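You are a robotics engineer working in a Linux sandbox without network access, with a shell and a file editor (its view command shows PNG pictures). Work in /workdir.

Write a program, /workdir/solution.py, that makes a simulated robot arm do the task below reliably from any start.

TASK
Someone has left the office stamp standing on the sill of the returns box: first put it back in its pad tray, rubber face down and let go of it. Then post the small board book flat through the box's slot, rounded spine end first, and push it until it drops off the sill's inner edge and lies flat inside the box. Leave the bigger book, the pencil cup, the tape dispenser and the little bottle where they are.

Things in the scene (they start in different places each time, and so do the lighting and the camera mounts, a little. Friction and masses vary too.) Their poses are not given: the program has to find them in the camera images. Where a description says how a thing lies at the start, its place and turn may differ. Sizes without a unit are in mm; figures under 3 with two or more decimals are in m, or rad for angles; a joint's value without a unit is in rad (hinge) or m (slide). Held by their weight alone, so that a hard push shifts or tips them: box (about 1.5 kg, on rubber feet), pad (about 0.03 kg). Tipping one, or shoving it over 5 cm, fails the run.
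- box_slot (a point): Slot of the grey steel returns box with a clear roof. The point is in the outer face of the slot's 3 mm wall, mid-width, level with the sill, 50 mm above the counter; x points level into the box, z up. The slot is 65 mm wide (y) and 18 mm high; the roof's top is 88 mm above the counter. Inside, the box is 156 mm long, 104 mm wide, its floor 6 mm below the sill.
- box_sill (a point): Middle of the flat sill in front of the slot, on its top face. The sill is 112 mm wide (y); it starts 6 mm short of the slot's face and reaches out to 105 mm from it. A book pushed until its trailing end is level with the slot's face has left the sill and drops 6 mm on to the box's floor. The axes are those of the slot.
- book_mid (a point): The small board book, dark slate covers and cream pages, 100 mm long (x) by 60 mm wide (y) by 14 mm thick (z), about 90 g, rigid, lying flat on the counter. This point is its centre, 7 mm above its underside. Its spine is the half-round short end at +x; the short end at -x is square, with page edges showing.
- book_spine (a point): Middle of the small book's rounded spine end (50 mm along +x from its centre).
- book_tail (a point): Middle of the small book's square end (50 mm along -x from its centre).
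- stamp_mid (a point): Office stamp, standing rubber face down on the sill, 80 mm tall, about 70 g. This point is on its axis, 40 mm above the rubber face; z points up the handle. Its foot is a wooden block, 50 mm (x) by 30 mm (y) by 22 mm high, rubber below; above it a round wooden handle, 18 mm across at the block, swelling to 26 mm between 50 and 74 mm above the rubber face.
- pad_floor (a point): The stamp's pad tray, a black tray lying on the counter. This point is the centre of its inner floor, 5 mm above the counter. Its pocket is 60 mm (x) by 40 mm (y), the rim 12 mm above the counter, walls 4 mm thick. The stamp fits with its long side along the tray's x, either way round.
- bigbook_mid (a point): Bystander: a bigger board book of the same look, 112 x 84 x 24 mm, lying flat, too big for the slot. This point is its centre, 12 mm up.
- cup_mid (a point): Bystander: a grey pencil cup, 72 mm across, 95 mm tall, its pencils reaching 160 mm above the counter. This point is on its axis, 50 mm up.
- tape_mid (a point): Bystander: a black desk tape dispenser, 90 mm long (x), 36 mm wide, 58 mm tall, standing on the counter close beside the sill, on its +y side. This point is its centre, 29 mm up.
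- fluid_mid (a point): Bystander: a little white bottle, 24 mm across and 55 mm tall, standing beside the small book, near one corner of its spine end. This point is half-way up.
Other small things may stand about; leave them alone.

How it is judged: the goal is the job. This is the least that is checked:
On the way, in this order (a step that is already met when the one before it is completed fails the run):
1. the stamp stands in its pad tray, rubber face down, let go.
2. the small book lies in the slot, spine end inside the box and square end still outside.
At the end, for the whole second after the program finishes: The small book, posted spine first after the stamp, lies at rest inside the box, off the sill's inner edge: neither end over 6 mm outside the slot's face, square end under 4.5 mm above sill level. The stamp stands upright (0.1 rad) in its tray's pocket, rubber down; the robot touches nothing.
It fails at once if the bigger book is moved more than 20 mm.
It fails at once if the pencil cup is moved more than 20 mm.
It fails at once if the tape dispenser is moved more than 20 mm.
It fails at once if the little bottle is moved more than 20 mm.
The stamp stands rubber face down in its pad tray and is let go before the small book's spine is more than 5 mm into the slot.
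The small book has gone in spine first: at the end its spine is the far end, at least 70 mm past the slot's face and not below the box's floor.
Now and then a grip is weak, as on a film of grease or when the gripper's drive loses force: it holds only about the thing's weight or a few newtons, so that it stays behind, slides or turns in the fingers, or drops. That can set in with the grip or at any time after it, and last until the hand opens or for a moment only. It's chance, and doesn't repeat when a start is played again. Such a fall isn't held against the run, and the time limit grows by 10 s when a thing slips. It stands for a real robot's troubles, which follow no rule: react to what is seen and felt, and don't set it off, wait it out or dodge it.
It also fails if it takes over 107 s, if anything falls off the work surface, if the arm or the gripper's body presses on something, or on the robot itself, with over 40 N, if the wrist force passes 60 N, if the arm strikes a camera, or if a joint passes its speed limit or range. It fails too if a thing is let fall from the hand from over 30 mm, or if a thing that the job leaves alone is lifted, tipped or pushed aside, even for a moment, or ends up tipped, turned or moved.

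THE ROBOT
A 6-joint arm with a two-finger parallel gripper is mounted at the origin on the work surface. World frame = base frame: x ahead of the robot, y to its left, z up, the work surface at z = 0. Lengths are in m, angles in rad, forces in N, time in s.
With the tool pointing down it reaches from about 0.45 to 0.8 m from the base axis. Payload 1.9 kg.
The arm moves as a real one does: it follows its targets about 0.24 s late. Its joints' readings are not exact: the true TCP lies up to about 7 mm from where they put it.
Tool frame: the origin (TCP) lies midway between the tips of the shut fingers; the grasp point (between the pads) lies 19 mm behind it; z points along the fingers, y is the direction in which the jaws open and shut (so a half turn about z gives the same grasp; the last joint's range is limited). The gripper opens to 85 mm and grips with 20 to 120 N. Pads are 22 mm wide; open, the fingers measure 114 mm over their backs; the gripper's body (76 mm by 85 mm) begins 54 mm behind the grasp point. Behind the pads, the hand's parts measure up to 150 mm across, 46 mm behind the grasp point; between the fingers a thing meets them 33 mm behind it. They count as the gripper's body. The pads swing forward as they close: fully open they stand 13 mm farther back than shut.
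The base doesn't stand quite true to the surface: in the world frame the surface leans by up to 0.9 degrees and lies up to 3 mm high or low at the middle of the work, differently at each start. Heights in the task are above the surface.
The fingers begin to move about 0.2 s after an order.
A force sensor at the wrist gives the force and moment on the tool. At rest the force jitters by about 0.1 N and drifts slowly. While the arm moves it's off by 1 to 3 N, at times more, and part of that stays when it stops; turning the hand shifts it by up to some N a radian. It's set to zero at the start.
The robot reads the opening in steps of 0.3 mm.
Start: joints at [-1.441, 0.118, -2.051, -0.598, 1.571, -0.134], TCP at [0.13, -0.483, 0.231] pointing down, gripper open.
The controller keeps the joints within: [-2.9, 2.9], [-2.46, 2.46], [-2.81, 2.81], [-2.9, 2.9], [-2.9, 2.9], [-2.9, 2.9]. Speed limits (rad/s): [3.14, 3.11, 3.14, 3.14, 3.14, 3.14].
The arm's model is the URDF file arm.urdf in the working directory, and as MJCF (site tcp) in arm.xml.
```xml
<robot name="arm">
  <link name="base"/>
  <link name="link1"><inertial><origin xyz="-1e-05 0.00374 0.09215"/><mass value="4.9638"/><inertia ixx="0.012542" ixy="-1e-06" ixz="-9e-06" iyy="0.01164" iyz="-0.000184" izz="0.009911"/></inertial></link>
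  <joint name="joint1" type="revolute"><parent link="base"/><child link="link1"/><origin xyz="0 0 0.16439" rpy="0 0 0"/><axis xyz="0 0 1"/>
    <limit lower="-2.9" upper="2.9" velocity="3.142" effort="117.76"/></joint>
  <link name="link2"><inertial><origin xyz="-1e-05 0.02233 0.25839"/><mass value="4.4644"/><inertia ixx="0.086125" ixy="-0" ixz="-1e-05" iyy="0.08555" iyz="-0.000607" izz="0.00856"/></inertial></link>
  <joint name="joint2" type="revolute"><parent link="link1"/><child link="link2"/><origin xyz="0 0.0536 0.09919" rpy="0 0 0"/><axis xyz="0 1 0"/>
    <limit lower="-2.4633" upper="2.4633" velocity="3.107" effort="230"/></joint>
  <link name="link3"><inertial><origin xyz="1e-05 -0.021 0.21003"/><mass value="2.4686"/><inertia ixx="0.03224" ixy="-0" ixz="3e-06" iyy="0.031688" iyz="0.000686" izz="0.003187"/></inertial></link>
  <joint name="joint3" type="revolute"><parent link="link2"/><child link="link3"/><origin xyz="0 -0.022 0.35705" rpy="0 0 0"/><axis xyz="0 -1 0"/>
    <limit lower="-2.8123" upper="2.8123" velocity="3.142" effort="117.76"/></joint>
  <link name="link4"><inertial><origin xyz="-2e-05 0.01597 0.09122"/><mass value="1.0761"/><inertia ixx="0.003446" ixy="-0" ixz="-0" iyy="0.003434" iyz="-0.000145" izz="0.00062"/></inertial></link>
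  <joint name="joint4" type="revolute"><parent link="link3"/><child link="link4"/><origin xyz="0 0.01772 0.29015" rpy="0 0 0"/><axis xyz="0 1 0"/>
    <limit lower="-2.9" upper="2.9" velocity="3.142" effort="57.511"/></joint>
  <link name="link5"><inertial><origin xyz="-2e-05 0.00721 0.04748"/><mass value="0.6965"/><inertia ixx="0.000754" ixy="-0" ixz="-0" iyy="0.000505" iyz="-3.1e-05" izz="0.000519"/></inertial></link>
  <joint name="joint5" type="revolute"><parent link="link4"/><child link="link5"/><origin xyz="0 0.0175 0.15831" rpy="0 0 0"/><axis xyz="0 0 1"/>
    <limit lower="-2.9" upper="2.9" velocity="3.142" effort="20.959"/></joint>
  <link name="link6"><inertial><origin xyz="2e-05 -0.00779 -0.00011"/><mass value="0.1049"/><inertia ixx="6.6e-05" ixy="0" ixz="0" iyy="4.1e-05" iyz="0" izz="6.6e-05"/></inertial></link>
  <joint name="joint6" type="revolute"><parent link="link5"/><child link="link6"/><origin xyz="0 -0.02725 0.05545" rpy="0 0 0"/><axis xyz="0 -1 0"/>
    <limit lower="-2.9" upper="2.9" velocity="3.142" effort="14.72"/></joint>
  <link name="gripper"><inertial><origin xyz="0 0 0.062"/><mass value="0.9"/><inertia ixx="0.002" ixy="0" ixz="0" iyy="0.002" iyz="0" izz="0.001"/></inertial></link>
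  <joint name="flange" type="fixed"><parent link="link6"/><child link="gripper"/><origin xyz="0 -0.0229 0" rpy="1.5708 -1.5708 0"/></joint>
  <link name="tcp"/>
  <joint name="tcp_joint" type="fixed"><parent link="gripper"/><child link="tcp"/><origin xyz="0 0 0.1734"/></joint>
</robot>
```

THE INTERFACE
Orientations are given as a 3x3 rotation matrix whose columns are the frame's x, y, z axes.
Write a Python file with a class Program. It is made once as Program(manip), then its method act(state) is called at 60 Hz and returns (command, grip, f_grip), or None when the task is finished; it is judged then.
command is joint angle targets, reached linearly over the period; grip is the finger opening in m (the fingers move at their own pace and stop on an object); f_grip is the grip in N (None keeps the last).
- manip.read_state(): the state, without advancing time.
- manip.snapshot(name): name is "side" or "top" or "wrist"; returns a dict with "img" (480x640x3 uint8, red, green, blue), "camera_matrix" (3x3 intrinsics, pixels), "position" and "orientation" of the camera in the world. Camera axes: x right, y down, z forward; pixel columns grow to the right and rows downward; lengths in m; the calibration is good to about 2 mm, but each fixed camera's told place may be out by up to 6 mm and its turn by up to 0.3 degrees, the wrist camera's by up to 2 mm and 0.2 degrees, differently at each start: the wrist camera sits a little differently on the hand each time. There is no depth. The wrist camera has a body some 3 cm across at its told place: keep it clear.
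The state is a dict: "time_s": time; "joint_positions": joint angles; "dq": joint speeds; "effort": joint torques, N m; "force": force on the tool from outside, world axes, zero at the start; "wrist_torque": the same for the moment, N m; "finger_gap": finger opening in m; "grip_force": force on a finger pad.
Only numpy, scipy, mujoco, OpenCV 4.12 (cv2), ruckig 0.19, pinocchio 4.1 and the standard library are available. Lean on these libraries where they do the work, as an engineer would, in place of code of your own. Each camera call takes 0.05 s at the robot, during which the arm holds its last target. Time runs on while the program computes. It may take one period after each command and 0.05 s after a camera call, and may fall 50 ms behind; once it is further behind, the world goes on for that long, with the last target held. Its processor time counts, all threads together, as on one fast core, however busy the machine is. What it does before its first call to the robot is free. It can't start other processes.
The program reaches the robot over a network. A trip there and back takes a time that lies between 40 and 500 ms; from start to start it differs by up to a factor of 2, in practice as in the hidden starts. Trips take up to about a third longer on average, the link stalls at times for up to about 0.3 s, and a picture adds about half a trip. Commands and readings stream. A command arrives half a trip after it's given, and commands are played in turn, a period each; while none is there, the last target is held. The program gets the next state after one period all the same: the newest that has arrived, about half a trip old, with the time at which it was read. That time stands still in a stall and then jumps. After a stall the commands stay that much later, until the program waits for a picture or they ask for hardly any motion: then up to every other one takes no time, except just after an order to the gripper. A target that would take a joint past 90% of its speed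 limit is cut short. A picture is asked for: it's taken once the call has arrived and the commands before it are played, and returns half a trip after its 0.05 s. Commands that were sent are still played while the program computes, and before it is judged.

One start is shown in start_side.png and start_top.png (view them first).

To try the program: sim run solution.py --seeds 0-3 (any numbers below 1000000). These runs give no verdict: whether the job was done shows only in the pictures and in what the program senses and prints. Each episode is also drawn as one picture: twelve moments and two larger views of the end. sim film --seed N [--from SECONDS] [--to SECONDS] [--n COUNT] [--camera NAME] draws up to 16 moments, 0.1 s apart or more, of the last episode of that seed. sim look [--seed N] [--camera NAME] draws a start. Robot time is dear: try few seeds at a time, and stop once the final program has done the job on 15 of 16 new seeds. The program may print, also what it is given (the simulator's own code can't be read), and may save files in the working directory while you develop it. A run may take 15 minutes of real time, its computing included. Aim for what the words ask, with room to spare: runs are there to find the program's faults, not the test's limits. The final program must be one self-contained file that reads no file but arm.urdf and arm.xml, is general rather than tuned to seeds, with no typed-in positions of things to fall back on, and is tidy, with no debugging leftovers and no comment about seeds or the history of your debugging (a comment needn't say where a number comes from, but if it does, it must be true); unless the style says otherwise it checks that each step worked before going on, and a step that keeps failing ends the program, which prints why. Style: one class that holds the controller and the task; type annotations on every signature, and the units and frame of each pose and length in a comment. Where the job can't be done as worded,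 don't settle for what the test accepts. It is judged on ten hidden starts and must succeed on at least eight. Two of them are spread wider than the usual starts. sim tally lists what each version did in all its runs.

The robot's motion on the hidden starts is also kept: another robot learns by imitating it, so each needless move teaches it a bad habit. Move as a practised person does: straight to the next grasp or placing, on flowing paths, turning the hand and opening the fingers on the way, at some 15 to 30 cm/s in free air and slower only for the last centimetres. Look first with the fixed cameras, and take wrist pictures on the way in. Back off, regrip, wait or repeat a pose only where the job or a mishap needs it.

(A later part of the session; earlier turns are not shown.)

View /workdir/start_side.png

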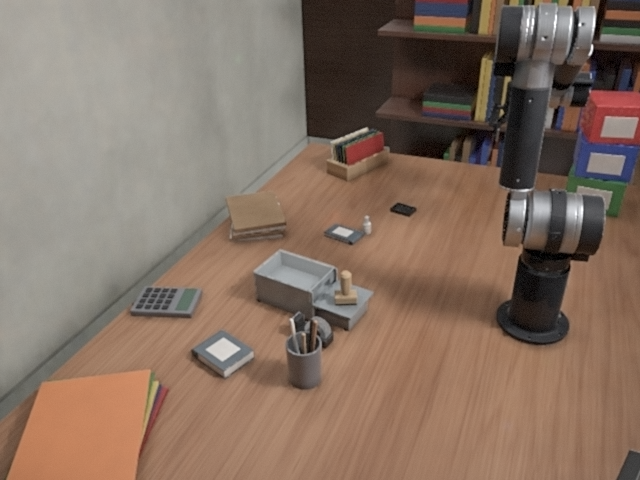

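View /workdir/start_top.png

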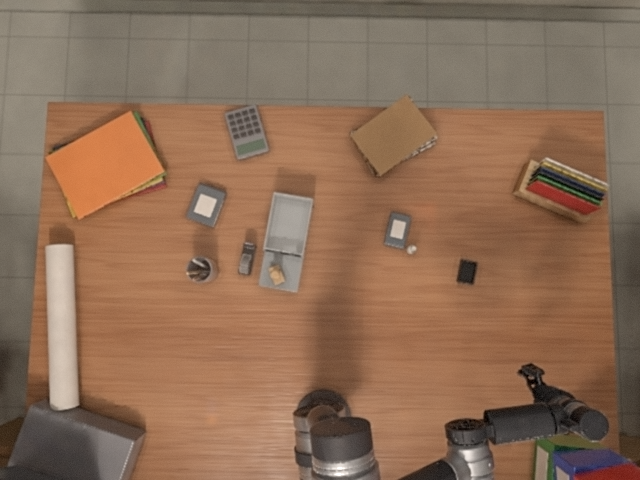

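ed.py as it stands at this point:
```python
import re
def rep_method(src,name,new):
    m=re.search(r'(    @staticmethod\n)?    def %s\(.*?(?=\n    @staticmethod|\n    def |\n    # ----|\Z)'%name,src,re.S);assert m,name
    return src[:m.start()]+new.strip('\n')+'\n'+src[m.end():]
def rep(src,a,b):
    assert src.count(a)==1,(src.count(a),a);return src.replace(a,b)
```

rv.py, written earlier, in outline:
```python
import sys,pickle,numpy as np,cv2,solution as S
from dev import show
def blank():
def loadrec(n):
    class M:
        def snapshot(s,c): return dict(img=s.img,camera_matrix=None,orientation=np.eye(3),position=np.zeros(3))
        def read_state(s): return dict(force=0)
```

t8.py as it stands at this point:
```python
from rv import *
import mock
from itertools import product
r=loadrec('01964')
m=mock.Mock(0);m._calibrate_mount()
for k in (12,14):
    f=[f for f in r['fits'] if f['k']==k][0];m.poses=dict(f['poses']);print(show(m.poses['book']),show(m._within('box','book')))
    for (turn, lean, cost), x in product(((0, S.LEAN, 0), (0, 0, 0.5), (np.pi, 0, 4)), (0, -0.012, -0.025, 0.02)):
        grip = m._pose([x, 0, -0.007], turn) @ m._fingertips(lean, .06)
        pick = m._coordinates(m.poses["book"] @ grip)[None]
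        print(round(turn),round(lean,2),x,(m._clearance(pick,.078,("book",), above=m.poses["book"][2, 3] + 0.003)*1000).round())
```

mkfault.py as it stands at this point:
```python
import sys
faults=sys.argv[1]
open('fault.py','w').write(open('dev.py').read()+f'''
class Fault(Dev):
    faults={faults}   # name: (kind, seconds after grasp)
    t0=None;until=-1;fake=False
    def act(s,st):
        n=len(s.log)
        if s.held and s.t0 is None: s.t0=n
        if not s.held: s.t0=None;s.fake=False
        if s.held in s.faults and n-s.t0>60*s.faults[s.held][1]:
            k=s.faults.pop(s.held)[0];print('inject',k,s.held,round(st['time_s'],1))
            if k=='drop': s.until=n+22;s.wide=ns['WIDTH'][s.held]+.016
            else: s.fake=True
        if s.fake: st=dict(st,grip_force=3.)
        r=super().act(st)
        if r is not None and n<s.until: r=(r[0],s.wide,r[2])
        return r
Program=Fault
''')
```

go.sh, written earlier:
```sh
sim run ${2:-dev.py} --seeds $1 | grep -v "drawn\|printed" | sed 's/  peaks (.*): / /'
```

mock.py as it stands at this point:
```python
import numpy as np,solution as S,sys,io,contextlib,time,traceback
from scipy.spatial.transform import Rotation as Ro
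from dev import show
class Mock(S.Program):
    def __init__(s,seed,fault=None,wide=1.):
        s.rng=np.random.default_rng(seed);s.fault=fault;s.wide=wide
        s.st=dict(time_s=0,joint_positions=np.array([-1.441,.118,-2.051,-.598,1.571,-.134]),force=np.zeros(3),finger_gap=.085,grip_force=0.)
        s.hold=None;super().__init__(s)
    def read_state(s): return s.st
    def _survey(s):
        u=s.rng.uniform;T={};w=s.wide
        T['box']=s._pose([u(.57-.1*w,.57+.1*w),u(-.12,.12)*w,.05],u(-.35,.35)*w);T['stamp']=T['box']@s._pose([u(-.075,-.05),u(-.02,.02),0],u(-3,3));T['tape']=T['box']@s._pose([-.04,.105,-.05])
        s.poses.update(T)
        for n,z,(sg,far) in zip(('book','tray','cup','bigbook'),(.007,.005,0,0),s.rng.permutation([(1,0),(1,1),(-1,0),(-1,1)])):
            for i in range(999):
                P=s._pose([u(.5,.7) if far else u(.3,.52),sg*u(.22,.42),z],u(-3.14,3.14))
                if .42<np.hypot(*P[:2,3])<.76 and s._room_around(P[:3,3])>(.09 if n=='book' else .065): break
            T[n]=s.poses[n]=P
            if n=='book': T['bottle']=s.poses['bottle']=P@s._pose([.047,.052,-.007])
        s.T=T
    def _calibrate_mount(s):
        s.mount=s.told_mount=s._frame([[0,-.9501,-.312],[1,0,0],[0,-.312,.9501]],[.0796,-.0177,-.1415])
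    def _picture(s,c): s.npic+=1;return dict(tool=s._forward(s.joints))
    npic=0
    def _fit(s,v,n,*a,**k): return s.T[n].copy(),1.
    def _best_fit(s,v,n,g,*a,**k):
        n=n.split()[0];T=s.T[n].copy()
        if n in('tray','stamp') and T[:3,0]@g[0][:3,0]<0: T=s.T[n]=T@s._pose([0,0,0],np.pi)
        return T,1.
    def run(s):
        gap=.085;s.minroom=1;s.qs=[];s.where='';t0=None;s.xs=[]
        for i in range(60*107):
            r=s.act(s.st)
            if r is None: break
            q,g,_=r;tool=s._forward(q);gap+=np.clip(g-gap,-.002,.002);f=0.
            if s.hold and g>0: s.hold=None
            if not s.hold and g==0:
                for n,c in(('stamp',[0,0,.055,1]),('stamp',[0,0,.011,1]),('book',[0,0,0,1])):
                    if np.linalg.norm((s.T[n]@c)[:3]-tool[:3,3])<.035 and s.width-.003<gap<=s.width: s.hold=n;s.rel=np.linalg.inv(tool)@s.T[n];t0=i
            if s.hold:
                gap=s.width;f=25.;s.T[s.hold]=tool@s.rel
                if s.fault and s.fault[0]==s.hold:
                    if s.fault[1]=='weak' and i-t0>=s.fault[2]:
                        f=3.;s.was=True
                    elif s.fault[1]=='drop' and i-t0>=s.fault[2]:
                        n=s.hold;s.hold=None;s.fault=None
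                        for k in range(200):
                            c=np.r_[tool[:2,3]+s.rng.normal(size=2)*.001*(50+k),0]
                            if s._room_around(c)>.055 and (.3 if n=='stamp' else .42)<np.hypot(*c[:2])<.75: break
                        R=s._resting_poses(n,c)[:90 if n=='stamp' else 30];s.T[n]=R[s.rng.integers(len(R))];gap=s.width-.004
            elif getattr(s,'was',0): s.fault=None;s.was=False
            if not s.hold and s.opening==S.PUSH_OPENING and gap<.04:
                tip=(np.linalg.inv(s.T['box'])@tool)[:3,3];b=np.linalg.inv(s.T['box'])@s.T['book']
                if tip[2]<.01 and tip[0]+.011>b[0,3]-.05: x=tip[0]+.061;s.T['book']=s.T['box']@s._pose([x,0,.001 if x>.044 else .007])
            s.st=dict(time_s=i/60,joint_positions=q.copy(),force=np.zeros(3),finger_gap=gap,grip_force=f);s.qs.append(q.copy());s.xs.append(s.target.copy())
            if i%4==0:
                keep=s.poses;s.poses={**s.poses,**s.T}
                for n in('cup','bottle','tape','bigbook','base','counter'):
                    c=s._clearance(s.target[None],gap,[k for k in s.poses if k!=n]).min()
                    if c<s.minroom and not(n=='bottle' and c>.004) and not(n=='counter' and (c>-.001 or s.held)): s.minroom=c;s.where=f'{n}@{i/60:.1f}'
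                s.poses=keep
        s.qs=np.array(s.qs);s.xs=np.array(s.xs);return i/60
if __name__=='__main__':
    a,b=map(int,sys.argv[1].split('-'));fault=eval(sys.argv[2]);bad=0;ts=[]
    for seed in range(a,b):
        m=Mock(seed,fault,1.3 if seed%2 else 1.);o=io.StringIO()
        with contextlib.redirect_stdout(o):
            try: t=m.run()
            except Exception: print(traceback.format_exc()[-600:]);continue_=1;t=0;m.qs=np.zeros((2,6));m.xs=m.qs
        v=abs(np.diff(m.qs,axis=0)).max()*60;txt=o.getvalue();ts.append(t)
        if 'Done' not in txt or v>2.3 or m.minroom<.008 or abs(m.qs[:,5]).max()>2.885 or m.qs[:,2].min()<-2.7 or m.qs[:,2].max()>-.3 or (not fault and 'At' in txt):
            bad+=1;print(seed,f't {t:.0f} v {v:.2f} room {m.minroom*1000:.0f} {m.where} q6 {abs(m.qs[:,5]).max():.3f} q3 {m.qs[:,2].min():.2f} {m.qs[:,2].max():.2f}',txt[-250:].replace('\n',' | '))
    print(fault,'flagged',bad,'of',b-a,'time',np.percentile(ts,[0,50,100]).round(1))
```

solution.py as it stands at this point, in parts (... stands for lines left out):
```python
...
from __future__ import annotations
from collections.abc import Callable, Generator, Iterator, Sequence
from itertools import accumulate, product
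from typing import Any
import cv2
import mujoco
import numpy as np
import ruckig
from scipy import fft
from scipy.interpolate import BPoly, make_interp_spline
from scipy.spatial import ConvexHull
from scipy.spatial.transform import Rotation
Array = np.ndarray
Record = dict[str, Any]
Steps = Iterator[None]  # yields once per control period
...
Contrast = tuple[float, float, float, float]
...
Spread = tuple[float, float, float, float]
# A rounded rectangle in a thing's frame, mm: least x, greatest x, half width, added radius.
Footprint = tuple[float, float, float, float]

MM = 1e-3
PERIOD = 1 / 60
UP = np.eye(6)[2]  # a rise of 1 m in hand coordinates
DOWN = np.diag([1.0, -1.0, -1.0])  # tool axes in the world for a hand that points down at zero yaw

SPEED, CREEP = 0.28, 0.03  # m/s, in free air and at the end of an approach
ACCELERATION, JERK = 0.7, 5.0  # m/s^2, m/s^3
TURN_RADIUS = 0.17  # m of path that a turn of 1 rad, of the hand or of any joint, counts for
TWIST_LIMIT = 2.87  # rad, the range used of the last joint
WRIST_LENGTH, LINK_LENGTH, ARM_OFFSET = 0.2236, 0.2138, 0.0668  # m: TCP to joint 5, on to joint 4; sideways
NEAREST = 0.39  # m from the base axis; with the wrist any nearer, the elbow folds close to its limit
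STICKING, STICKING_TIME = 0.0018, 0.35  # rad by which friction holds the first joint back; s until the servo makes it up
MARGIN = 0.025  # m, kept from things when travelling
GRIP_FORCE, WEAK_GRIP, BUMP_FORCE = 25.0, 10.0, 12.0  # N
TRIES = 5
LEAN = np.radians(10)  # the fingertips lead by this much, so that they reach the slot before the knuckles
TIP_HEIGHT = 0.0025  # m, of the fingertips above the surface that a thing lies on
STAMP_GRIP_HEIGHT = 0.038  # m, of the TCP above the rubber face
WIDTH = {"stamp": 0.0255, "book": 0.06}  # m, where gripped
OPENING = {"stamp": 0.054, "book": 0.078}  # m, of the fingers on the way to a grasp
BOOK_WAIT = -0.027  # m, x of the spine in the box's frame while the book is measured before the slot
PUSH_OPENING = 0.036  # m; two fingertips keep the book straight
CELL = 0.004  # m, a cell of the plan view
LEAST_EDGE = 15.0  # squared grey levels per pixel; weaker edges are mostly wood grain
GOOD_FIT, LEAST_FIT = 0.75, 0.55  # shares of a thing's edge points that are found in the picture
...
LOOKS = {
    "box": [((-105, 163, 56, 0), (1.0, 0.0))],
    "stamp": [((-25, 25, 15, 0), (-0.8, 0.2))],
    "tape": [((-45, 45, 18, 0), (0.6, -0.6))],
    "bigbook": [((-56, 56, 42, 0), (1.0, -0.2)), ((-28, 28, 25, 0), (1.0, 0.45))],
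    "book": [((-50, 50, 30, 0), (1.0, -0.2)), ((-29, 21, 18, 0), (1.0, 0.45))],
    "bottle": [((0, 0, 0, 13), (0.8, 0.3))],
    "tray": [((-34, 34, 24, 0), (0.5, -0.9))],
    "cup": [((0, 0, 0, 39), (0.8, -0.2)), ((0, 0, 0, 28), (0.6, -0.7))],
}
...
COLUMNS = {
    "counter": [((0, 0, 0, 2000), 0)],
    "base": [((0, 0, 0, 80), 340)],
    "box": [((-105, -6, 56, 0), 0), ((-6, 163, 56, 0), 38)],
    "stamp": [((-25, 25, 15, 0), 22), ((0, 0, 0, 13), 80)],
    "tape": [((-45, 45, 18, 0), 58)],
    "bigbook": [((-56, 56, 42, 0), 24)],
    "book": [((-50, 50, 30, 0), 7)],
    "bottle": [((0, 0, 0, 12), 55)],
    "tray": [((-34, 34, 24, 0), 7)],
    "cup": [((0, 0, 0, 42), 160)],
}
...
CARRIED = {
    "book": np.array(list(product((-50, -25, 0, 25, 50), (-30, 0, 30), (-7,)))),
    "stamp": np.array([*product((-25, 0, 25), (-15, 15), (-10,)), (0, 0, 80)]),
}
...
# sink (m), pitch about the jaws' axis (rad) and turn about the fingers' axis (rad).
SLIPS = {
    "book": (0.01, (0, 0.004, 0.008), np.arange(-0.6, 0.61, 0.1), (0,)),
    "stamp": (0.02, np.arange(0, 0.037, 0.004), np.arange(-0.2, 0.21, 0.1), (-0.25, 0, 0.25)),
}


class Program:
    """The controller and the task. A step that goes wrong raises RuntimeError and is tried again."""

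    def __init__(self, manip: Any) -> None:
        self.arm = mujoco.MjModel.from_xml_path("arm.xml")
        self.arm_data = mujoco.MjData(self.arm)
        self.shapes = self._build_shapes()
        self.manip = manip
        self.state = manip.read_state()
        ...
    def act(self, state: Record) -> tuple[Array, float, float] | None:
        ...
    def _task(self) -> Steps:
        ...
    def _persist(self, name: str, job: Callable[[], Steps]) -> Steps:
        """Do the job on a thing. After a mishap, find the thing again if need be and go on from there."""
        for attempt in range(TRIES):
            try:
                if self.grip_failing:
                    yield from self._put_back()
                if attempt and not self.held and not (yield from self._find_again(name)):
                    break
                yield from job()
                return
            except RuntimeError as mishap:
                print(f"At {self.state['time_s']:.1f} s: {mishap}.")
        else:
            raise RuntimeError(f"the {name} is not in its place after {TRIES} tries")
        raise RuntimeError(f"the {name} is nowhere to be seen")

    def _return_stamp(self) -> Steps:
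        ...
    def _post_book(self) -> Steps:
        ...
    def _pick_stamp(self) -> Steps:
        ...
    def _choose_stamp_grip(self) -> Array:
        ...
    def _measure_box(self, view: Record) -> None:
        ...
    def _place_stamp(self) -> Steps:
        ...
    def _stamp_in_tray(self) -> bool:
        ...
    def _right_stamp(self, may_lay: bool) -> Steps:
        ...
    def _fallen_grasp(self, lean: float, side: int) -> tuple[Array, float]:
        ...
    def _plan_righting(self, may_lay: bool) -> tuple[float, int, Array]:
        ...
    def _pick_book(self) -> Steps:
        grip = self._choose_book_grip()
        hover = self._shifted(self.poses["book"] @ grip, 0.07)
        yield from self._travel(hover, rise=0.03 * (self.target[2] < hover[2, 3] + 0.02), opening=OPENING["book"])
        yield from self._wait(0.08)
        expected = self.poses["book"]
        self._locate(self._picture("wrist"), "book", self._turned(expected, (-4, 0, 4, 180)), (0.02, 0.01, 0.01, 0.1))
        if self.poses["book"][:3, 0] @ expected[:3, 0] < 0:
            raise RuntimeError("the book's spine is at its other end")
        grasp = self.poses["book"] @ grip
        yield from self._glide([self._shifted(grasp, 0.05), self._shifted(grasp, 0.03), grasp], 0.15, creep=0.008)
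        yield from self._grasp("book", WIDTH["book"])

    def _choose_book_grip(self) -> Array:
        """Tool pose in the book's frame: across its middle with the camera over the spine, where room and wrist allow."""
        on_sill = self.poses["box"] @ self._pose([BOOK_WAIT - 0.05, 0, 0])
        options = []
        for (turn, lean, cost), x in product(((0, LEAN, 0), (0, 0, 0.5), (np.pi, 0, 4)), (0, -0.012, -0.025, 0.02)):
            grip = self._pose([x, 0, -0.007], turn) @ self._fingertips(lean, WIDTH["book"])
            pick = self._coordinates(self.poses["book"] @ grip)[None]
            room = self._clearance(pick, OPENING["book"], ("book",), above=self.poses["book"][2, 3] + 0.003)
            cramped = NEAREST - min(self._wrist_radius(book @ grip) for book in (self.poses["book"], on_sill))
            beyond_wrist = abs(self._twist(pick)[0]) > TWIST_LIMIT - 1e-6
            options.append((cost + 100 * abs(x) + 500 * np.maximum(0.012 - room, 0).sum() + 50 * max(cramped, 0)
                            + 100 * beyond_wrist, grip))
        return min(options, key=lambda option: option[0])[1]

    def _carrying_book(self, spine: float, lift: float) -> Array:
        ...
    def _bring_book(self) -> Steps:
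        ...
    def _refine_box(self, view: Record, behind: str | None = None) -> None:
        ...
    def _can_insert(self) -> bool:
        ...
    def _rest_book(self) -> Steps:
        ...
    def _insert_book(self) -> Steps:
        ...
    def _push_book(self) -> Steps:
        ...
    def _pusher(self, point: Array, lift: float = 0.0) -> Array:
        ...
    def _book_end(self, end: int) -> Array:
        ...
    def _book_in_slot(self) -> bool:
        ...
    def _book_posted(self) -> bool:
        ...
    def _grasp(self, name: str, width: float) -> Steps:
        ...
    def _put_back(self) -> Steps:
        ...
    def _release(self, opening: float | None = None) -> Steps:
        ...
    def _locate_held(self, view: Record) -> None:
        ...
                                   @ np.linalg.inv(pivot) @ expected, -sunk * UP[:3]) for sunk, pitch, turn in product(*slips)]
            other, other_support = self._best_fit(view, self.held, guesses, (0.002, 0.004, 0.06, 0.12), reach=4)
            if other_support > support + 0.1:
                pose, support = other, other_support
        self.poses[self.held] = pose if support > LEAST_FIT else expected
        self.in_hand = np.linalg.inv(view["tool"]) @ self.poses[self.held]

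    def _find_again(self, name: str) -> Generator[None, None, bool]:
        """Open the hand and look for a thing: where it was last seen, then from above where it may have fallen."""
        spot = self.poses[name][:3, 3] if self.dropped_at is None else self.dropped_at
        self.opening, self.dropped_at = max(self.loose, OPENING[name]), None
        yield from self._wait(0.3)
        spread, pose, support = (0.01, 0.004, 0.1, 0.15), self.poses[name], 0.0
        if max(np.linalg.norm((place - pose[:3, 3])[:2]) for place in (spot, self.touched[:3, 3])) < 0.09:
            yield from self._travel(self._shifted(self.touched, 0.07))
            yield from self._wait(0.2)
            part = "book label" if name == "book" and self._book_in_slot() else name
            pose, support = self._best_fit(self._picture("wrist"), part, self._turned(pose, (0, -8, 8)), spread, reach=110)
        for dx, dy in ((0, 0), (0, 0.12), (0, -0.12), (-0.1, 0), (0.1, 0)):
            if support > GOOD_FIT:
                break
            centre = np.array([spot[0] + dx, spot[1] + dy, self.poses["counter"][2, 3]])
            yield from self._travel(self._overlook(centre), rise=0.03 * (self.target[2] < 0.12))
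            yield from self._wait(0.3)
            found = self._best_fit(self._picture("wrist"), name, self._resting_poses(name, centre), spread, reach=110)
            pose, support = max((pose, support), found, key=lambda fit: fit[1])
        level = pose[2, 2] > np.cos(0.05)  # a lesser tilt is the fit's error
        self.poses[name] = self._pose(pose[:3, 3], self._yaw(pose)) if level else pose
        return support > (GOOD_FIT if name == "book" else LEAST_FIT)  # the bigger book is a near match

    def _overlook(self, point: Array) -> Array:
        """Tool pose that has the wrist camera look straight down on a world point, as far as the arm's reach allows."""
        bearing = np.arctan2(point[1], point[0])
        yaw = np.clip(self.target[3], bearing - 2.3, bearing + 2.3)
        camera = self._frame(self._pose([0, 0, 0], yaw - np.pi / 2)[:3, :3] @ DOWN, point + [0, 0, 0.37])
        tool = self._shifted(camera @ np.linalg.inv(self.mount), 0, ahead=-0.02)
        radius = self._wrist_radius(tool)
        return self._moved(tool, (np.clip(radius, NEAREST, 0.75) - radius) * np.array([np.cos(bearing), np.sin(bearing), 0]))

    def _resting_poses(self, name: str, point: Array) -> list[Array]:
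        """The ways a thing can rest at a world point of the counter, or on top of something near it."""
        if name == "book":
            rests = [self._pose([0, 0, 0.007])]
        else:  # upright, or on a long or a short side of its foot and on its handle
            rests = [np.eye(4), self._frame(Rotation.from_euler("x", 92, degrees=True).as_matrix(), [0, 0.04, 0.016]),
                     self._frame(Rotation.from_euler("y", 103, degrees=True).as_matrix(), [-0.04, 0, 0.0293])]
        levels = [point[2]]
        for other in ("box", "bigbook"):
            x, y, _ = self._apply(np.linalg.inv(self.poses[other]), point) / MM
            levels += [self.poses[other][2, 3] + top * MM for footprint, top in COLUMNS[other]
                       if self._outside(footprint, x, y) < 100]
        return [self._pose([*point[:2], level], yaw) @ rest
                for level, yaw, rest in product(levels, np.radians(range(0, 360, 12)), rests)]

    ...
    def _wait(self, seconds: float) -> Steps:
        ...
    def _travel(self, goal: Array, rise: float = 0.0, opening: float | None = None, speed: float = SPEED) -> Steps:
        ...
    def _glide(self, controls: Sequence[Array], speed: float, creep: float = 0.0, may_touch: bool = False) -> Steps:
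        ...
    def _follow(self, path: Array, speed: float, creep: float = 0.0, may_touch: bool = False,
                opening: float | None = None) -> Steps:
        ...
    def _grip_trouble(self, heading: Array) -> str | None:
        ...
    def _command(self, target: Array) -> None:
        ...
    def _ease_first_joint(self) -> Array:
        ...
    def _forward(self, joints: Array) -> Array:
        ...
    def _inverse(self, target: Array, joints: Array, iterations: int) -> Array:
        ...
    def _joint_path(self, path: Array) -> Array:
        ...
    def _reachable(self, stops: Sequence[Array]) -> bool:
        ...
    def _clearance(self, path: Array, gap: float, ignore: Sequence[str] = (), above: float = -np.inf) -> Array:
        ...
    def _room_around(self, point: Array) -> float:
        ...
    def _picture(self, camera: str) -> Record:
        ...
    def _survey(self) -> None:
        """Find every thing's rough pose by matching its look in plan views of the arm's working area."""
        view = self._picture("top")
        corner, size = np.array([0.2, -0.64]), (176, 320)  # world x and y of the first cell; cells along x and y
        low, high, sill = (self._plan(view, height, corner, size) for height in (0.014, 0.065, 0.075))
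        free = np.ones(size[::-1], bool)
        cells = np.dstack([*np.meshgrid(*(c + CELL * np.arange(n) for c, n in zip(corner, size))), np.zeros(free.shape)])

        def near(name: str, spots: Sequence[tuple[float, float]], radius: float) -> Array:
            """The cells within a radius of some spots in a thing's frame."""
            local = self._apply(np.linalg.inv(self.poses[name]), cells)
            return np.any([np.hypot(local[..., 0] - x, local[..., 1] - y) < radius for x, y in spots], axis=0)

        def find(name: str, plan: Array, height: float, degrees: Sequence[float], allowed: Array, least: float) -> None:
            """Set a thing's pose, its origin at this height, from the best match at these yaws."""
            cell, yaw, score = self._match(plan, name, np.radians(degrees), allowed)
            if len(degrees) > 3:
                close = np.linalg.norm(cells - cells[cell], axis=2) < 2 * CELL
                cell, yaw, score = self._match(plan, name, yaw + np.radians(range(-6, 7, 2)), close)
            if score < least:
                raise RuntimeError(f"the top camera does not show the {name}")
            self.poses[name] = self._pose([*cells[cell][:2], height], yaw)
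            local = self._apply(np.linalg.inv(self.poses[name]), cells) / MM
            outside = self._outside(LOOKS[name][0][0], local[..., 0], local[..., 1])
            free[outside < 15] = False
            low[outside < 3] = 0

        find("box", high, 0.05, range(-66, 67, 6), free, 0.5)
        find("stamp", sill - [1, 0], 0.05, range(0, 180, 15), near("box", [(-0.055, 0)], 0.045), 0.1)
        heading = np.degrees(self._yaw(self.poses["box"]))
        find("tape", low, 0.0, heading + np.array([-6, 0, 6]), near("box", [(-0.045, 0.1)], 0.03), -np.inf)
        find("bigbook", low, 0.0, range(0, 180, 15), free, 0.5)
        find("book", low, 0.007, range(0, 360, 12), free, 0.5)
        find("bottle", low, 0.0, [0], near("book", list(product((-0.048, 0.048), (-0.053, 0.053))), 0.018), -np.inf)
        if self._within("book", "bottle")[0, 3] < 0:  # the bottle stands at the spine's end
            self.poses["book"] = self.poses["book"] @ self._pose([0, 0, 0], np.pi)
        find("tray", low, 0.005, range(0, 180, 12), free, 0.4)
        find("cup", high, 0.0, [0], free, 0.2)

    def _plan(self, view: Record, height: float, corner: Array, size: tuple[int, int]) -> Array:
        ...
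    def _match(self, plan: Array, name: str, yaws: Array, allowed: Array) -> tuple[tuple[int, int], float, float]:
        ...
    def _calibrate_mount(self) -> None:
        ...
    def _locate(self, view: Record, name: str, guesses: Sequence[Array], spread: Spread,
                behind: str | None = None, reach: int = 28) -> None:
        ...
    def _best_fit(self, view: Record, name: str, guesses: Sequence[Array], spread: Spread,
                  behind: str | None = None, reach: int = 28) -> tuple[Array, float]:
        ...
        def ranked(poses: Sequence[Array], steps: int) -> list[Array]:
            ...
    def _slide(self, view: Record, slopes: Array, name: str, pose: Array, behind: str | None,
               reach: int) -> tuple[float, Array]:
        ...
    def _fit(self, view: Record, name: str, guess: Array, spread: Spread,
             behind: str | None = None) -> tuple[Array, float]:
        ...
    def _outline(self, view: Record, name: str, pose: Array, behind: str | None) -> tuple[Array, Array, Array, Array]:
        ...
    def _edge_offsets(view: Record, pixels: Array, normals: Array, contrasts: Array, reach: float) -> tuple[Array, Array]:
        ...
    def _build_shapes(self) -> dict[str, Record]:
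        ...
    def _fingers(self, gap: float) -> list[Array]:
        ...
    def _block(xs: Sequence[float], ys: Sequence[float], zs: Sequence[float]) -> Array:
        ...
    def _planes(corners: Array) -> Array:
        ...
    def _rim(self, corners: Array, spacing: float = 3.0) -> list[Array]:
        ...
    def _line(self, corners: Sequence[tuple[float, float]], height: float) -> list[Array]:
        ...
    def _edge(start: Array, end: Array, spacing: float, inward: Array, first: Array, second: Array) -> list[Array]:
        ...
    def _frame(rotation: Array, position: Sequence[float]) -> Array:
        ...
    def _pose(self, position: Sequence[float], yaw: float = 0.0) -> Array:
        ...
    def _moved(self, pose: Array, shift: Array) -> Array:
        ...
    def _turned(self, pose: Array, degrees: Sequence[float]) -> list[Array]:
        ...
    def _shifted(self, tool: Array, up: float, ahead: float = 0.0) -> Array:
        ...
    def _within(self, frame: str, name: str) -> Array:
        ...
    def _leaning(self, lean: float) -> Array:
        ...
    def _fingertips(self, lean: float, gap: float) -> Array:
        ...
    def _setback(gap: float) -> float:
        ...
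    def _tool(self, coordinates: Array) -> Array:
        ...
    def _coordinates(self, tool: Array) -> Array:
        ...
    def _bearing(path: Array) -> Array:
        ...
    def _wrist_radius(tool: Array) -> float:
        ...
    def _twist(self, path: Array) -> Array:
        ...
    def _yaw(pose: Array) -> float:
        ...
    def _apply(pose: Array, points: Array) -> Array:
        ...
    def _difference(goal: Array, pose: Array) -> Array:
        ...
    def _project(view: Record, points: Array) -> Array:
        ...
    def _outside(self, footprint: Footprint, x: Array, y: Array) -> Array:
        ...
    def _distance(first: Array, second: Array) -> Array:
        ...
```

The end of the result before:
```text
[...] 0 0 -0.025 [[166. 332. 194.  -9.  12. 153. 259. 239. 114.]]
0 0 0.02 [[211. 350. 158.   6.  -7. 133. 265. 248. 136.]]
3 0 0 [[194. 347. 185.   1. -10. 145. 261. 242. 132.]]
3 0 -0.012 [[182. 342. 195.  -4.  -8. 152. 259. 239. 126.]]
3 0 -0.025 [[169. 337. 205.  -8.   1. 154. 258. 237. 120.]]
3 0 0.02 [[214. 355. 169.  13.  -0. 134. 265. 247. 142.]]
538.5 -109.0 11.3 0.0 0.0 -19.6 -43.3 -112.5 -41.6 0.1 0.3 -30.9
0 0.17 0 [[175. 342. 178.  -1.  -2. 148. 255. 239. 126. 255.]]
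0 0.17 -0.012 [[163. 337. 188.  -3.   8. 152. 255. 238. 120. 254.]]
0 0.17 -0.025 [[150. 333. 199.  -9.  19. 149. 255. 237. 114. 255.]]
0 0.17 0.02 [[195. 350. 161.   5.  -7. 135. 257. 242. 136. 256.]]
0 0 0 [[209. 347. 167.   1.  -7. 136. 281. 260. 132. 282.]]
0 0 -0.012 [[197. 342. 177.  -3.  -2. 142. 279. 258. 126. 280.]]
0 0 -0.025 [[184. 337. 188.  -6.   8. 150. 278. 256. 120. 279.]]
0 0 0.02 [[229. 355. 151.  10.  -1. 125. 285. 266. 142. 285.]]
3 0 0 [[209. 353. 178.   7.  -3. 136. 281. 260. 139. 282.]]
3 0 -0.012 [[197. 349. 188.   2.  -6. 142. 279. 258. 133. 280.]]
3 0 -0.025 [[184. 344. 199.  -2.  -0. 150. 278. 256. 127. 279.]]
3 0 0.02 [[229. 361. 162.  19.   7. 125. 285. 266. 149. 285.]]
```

```bash
cd /workdir && python - <<'E'
from ed import *
s=open('solution.py').read()
s=rep_method(s,'_find_again','''
    def _find_again(self, name: str) -> Generator[None, None, bool]:
        """Open the hand and look for a thing: where it was last seen, then from above where it may have fallen."""
        spot = self.poses[name][:3, 3] if self.dropped_at is None else self.dropped_at
        self.opening, self.dropped_at = max(self.loose, OPENING[name]), None
        yield from self._wait(0.3)
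        pose, support = self.poses[name], 0.0
        if max(np.linalg.norm((place - pose[:3, 3])[:2]) for place in (spot, self.touched[:3, 3])) < 0.09:
            yield from self._travel(self._shifted(self.touched, 0.07))
            yield from self._wait(0.2)
            part = "book label" if name == "book" and self._book_in_slot() else name
            pose, support = self._search(self._picture("wrist"), part, [self._turned(pose, (0, -8, 8))])
        for dx, dy in ((0, 0), (0, 0.12), (0, -0.12), (-0.1, 0), (0.1, 0)):
            if support > GOOD_FIT:
                break
            centre = np.array([spot[0] + dx, spot[1] + dy, self.poses["counter"][2, 3]])
            yield from self._travel(self._overlook(centre), rise=0.03 * (self.target[2] < 0.12))
            yield from self._wait(0.3)
            found = self._search(self._picture("wrist"), name, self._resting_poses(name, centre))
            pose, support = max((pose, support), found, key=lambda fit: fit[1])
        self.poses[name] = pose
        return support > (GOOD_FIT if name == "book" else LEAST_FIT)  # the bigger book is a near match

    def _search(self, view: Record, name: str, groups: Sequence[Sequence[Array]]) -> tuple[Array, float]:
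        """Look all over a picture for a thing, with one group of guessed poses after another. See _fit."""
        pose, support = groups[0][0], 0.0
        for guesses in groups:
            if support < GOOD_FIT:
                found = self._best_fit(view, name, guesses, (0.01, 0.006, 0.1, 0.15), reach=110)
                pose, support = max((pose, support), found, key=lambda fit: fit[1])
        if pose[2, 2] > np.cos(0.2):  # so slight a tilt may be the fit's error
            level = self._fit(view, name, self._pose(pose[:3, 3], self._yaw(pose)), (0.01, 0.004, 0.01, 0.1))
            if level[1] > support - 0.08:
                return level
        return pose, support
''')
s=rep_method(s,'_resting_poses','''
    def _resting_poses(self, name: str, point: Array) -> list[list[Array]]:
        """The ways a thing can rest at a world point of the counter, or on top of something near it, in groups."""
        levels = [point[2]]
        for other in ("box", "bigbook"):
            x, y, _ = self._apply(np.linalg.inv(self.poses[other]), point) / MM
            levels += [self.poses[other][2, 3] + top * MM for footprint, top in COLUMNS[other]
                       if self._outside(footprint, x, y) < 100]
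        return [[self._pose([*point[:2], level], yaw) @ self._frame(Rotation.from_euler(axis, tilt, degrees=True).as_matrix(), place)
                 for level, yaw, (axis, tilt, place) in product(heights, np.radians(range(0, 360, 12)), rests)]
                for heights, rests in zip((levels, levels[:1]), RESTS[name])]
''')
s=rep(s,'''

class Program:''','''# How a fallen thing may lie: the axis and angle (degrees) of its tilt, and its origin (m) over the spot it lies on.
# The first group is tried on every level surface near by, the second only on the counter.
RESTS = {
    "book": ([("x", 0, (0, 0, 0.007))],
             [("y", 30, (0, 0, 0.031)), ("y", -30, (0, 0, 0.031)), ("x", 30, (0, 0, 0.021)), ("x", -30, (0, 0, 0.021))]),
    "stamp": ([("x", 0, (0, 0, 0)), ("x", 92, (0, 0.04, 0.016)), ("y", 103, (-0.04, 0, 0.0293))],),
}


class Program:''')
s=rep(s,'''            options.append((cost + 100 * abs(x) + 500 * np.maximum(0.012 - room, 0).sum() + 50 * max(cramped, 0)
                            + 100 * beyond_wrist, grip))''','''            crowding = np.maximum(0.012 - room, 0).sum() + 5 * np.maximum(0.002 - room, 0).sum()
            options.append((cost + 100 * abs(x) + 500 * crowding + 50 * max(cramped, 0) + 100 * beyond_wrist, grip))''')
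s=rep(s,'''        grasp = self.poses["book"] @ grip
        yield from self._glide([self._shifted(grasp, 0.05), self._shifted(grasp, 0.03), grasp], 0.15, creep=0.008)
''','''        approach = [self.poses["book"] @ self._pose([0, 0, height]) @ grip for height in (0.05, 0.03, 0)]
        yield from self._glide(approach, 0.15, creep=0.008)
''')
s=rep(s,'hover = self._shifted(self.poses["book"] @ grip, 0.07)','hover = self.poses["book"] @ self._pose([0, 0, 0.07]) @ grip')
open('solution.py','w').write(s)
m=open('mock.py').read()
m=rep(m,"s._resting_poses(n,c)[:90","s._resting_poses(n,c)[0][:90")
open('mock.py','w').write(m)
E
cat > t8.py <<'E'
from rv import *
import time,mock
p=blank();ims=[]
for n,k in (('49616',12),('49616',13),('49616',15),('49616',16),('01964',11),('01964',13)):
    r=loadrec(n);f=[f for f in r['fits'] if f['k']==k][0];p.poses=dict(f['poses']);v=r['views'][k]
    c=np.r_[f['guess'][:2,3],p.poses['counter'][2,3]];t=time.process_time()
    T,q=p._search(v,'book',p._resting_poses('book',c));print(n,k,show(T),round(q,2),round(time.process_time()-t,2))
    im=v['img'].copy();overlay(p,im,v,'book',T,None,1);ims.append(im)
    if q>.75:
        m=mock.Mock(0);m._calibrate_mount();m.poses=dict(p.poses,book=T);g=m._choose_book_grip();pick=m._coordinates(T@g)
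        print('  grip',show(g),np.degrees(pick[3:]).round(),(m._clearance(pick[None],.078,('book',),above=T[2,3]+.003)*1000).round(),sorted(m.poses))
cv2.imwrite('out/z.png',np.vstack([np.hstack(ims[i:i+3]) for i in (0,3)])[...,::-1])
E
python t8.py
```

View /workdir/out/z.png

```text
49616 12 521.4 239.3 36.6 1.8 39.1 98.9 0.89 2.08
  grip 0.9 0.0 -7.6 180.0 -10.0 0.0 [99. 29.  2.] [[281.  13.  82.  76.  10. 522.  13.]] ['base', 'bigbook', 'book', 'bottle', 'box', 'counter', 'cup', 'stamp', 'tape', 'tray']
49616 13 521.1 239.5 40.3 1.6 39.5 98.6 0.9 1.56
  grip 0.9 0.0 -7.6 180.0 -10.0 0.0 [98. 29.  1.] [[282.  16.  82.  76.   9. 525.  13.]] ['base', 'bigbook', 'book', 'bottle', 'box', 'counter', 'cup', 'stamp', 'tape', 'tray']
49616 15 523.8 236.7 33.6 0.4 -34.7 -78.4 0.77 1.83
  grip 0.0 0.0 -9.6 180.0 0.0 0.0 [-78. -35.   0.] [[277.   3.  76.  76.   9. 525.   7.]] ['base', 'bigbook', 'book', 'bottle', 'box', 'counter', 'cup', 'stamp', 'tape', 'tray']
49616 16 521.3 237.7 38.0 1.4 39.9 98.0 0.96 1.95
  grip 0.9 0.0 -7.6 180.0 -10.0 0.0 [98. 30.  1.] [[282.  13.  81.  74.  10. 524.  12.]] ['base', 'bigbook', 'book', 'bottle', 'box', 'counter', 'cup', 'stamp', 'tape', 'tray']
01964 11 539.6 -109.3 9.6 -0.1 -0.1 -19.5 1.0 0.83
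  grip 20.0 0.0 -9.6 180.0 0.0 180.0 [146.   0.   0.] [[230. 361. 161.  19.   7. 124. 283. 265. 149. 284.]] ['base', 'bigbook', 'book', 'bottle', 'box', 'counter', 'cup', 'stamp', 'tape', 'tray']
01964 13 538.4 -109.0 11.5 0.0 -0.0 -19.6 1.0 0.84
  grip 20.0 0.0 -9.6 180.0 0.0 180.0 [146.   0.  -0.] [[229. 361. 162.  19.   7. 125. 285. 266. 149.]] ['base', 'bigbook', 'book', 'bottle', 'box', 'counter', 'cup', 'stamp', 'tape', 'tray']
```

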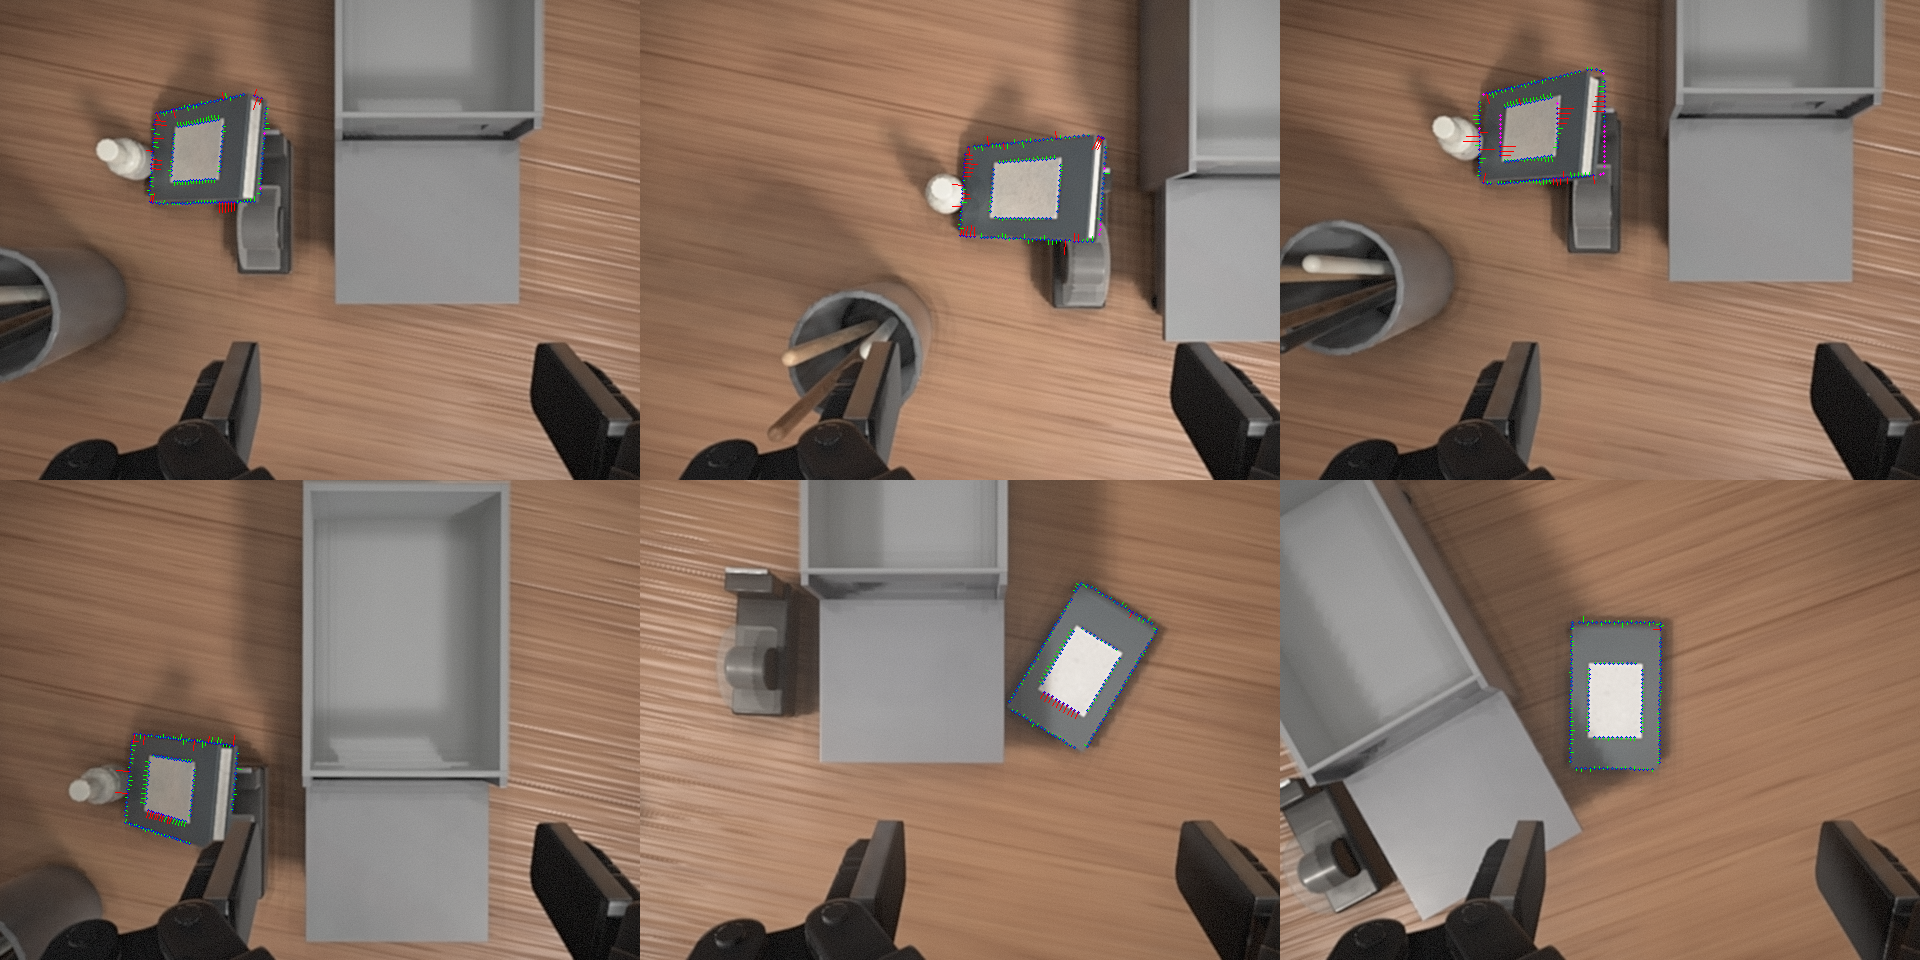

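```bash
cd /workdir && python - <<'E'
from ed import *
s=open('solution.py').read()
s=rep_method(s,'_search','''
    def _search(self, view: Record, name: str, groups: Sequence[Sequence[Array]]) -> tuple[Array, float]:
        """Look all over a picture for a thing, with one group of guessed poses after another. See _fit."""
        spread, fits = (0.01, 0.006, 0.1, 0.15), []
        for guesses in groups:
            fits.append(self._best_fit(view, name, guesses, spread, reach=110))
            fits.append(self._best_fit(view, name, [fits[-1][0] @ END_FOR_END], spread, reach=8))
            pose, support = max(fits, key=lambda fit: fit[1])
            if support > GOOD_FIT:
                break
        if pose[2, 2] > np.cos(0.2):  # so slight a tilt may be the fit's error
            level = self._fit(view, name, self._pose(pose[:3, 3], self._yaw(pose)), (0.01, 0.004, 0.01, 0.1))
            if level[1] > support - 0.08:
                return level
        return pose, support
''')
s=rep(s,'''at zero yaw
''','''at zero yaw
END_FOR_END = np.diag([-1.0, -1.0, 1.0, 1.0])  # a half turn about a thing's own z
''')
s=rep(s,'''        self._locate(self._picture("wrist"), "book", self._turned(expected, (-4, 0, 4, 180)), (0.02, 0.01, 0.01, 0.1))''','''        guesses = [*self._turned(expected, (-4, 0, 4)), expected @ END_FOR_END]
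        self._locate(self._picture("wrist"), "book", guesses, (0.02, 0.01, 0.01, 0.1))''')
s=rep(s,'self.poses["book"] @ self._pose([0, 0, 0], np.pi)','self.poses["book"] @ END_FOR_END')
open('solution.py','w').write(s)
E
python t8.py | grep -v grip; python mock.py 0-20 None; python mock.py 0-20 "('book','drop',100)"; python mock.py 0-10 "('book','weak',10)";python mock.py 0-10 "('stamp','weak',10)"
```

```text
49616 12 521.4 239.3 36.6 1.8 39.1 98.9 0.89 2.22
49616 13 521.1 239.5 40.3 1.6 39.5 98.6 0.9 1.97
49616 15 522.3 240.2 34.2 1.0 38.0 99.6 0.88 3.4
49616 16 521.3 237.7 38.0 1.4 39.9 98.0 0.96 2.18
01964 11 539.6 -109.3 9.6 -0.1 -0.1 -19.5 1.0 0.89
01964 13 538.4 -109.0 11.5 0.0 -0.0 -19.6 1.0 0.89
None flagged 0 of 20 time [17.7 20.9 23.1]
3 t 25 v 1.47 room 30 base@18.9 q6 1.511 q3 -2.72 -1.57 At 13.1 s: the book slipped from the fingers. | Done: the stamp stands in its tray and the book lies in the box. | 
5 t 27 v 0.88 room 2 bigbook@19.8 q6 1.274 q3 -2.31 -1.76 At 15.5 s: the book slipped from the fingers. | Done: the stamp stands in its tray and the book lies in the box. | 
10 t 27 v 1.65 room 5 bigbook@19.7 q6 1.577 q3 -2.19 -1.40 At 15.0 s: the book slipped from the fingers. | Done: the stamp stands in its tray and the book lies in the box. | 
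('book', 'drop', 100) flagged 3 of 20 time [24.1 27.  29. ]
('book', 'weak', 10) flagged 0 of 10 time [23.4 26.1 27.9]
('stamp', 'weak', 10) flagged 0 of 10 time [23.5 25.9 28. ]
```

```bash
cd /workdir && python - <<'E'
from ed import *
s=open('solution.py').read()
s=rep(s,'''            fits.append(self._best_fit(view, name, [fits[-1][0] @ END_FOR_END], spread, reach=8))
''','''            if name == "book":
                fits.append(self._best_fit(view, name, [fits[-1][0] @ END_FOR_END], spread, reach=8))
''')
open('solution.py','w').write(s)
E
python mkfault.py "{'stamp':('weak',0.2),'book':('drop',1.5)}"; sh go.sh 8 fault.py;  python mkfault.py "{'stamp':('drop',0.7),'book':('weak',0.25)}"; sh go.sh 11 fault.py
```

```text
seed 8: ran (53.59 s, 2.64 s of it while the program computed)
 {'wrist_N': 5.71, 'joint_speed': 0.52}
    inject weak stamp 6.2
    At 6.8 s: the grip on the stamp turned weak.
    At 23.9 s: the book slipped from the fingers.
    inject drop book 29.6
    At 30.9 s: the book slipped from the fingers.
    At 36.8 s: the book's spine is at its other end.
    Done: the stamp stands in its tray and the book lies in the box.
    rec 49616 support pads:1.00 box:0.98 stamp:0.95 stamp:0.87 stamp:1.00 stamp:1.00 stamp:1.00 stamp:0.93 tray:0.94 stamp foot:0.98 book:1.00 book:1.00 book:0.78 book:0.99 book:0.99 book:0.52 book:0.44 book:0.84 book:0.88 book:0.94 book:0.60 book:0.51 book:0.82 book:0.97 book:0.87 book:0.92 box:0.99 book:0.95 box:0.87 book label:1.00
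    stamp in tray 0.3 -0.3 0.2 0.1 0.1 -0.6 | book in box 49.2 1.9 1.5 -0.0 0.0 0.1
    entry y 0.2..0.3  z 1.6..2.0 max F 23.2 twist 2.76
1 run
seed 11: ran (62.31 s, 1.37 s of it while the program computed)
 {'wrist_N': 24.6, 'joint_speed': 0.42}
    inject drop stamp 6.0
    At 7.5 s: the stamp slipped from the fingers.
    inject weak book 39.1
    At 39.7 s: the grip on the book turned weak.
    At 47.5 s: the book slipped from the fingers.
    Done: the stamp stands in its tray and the book lies in the box.
    rec 46087 support pads:1.00 box:0.98 stamp:0.85 stamp:0.94 stamp:0.92 stamp:0.96 stamp:0.80 stamp:0.66 stamp:0.80 tray:0.87 stamp foot:0.80 book:0.94 book:0.98 book:0.95 book:0.82 book:0.95 book:0.95 book:0.94 book:0.80 book:0.95 book:0.94 book:0.97 box:0.95 book:0.92 box:0.80 book label:1.00
    stamp in tray -5.0 0.3 1.3 -0.4 0.1 -0.0 | book in box 49.0 1.1 1.3 -0.0 0.1 -0.1
    entry y -0.7..-0.1  z 1.6..2.0 max F 25.4 twist 1.84
1 run
```

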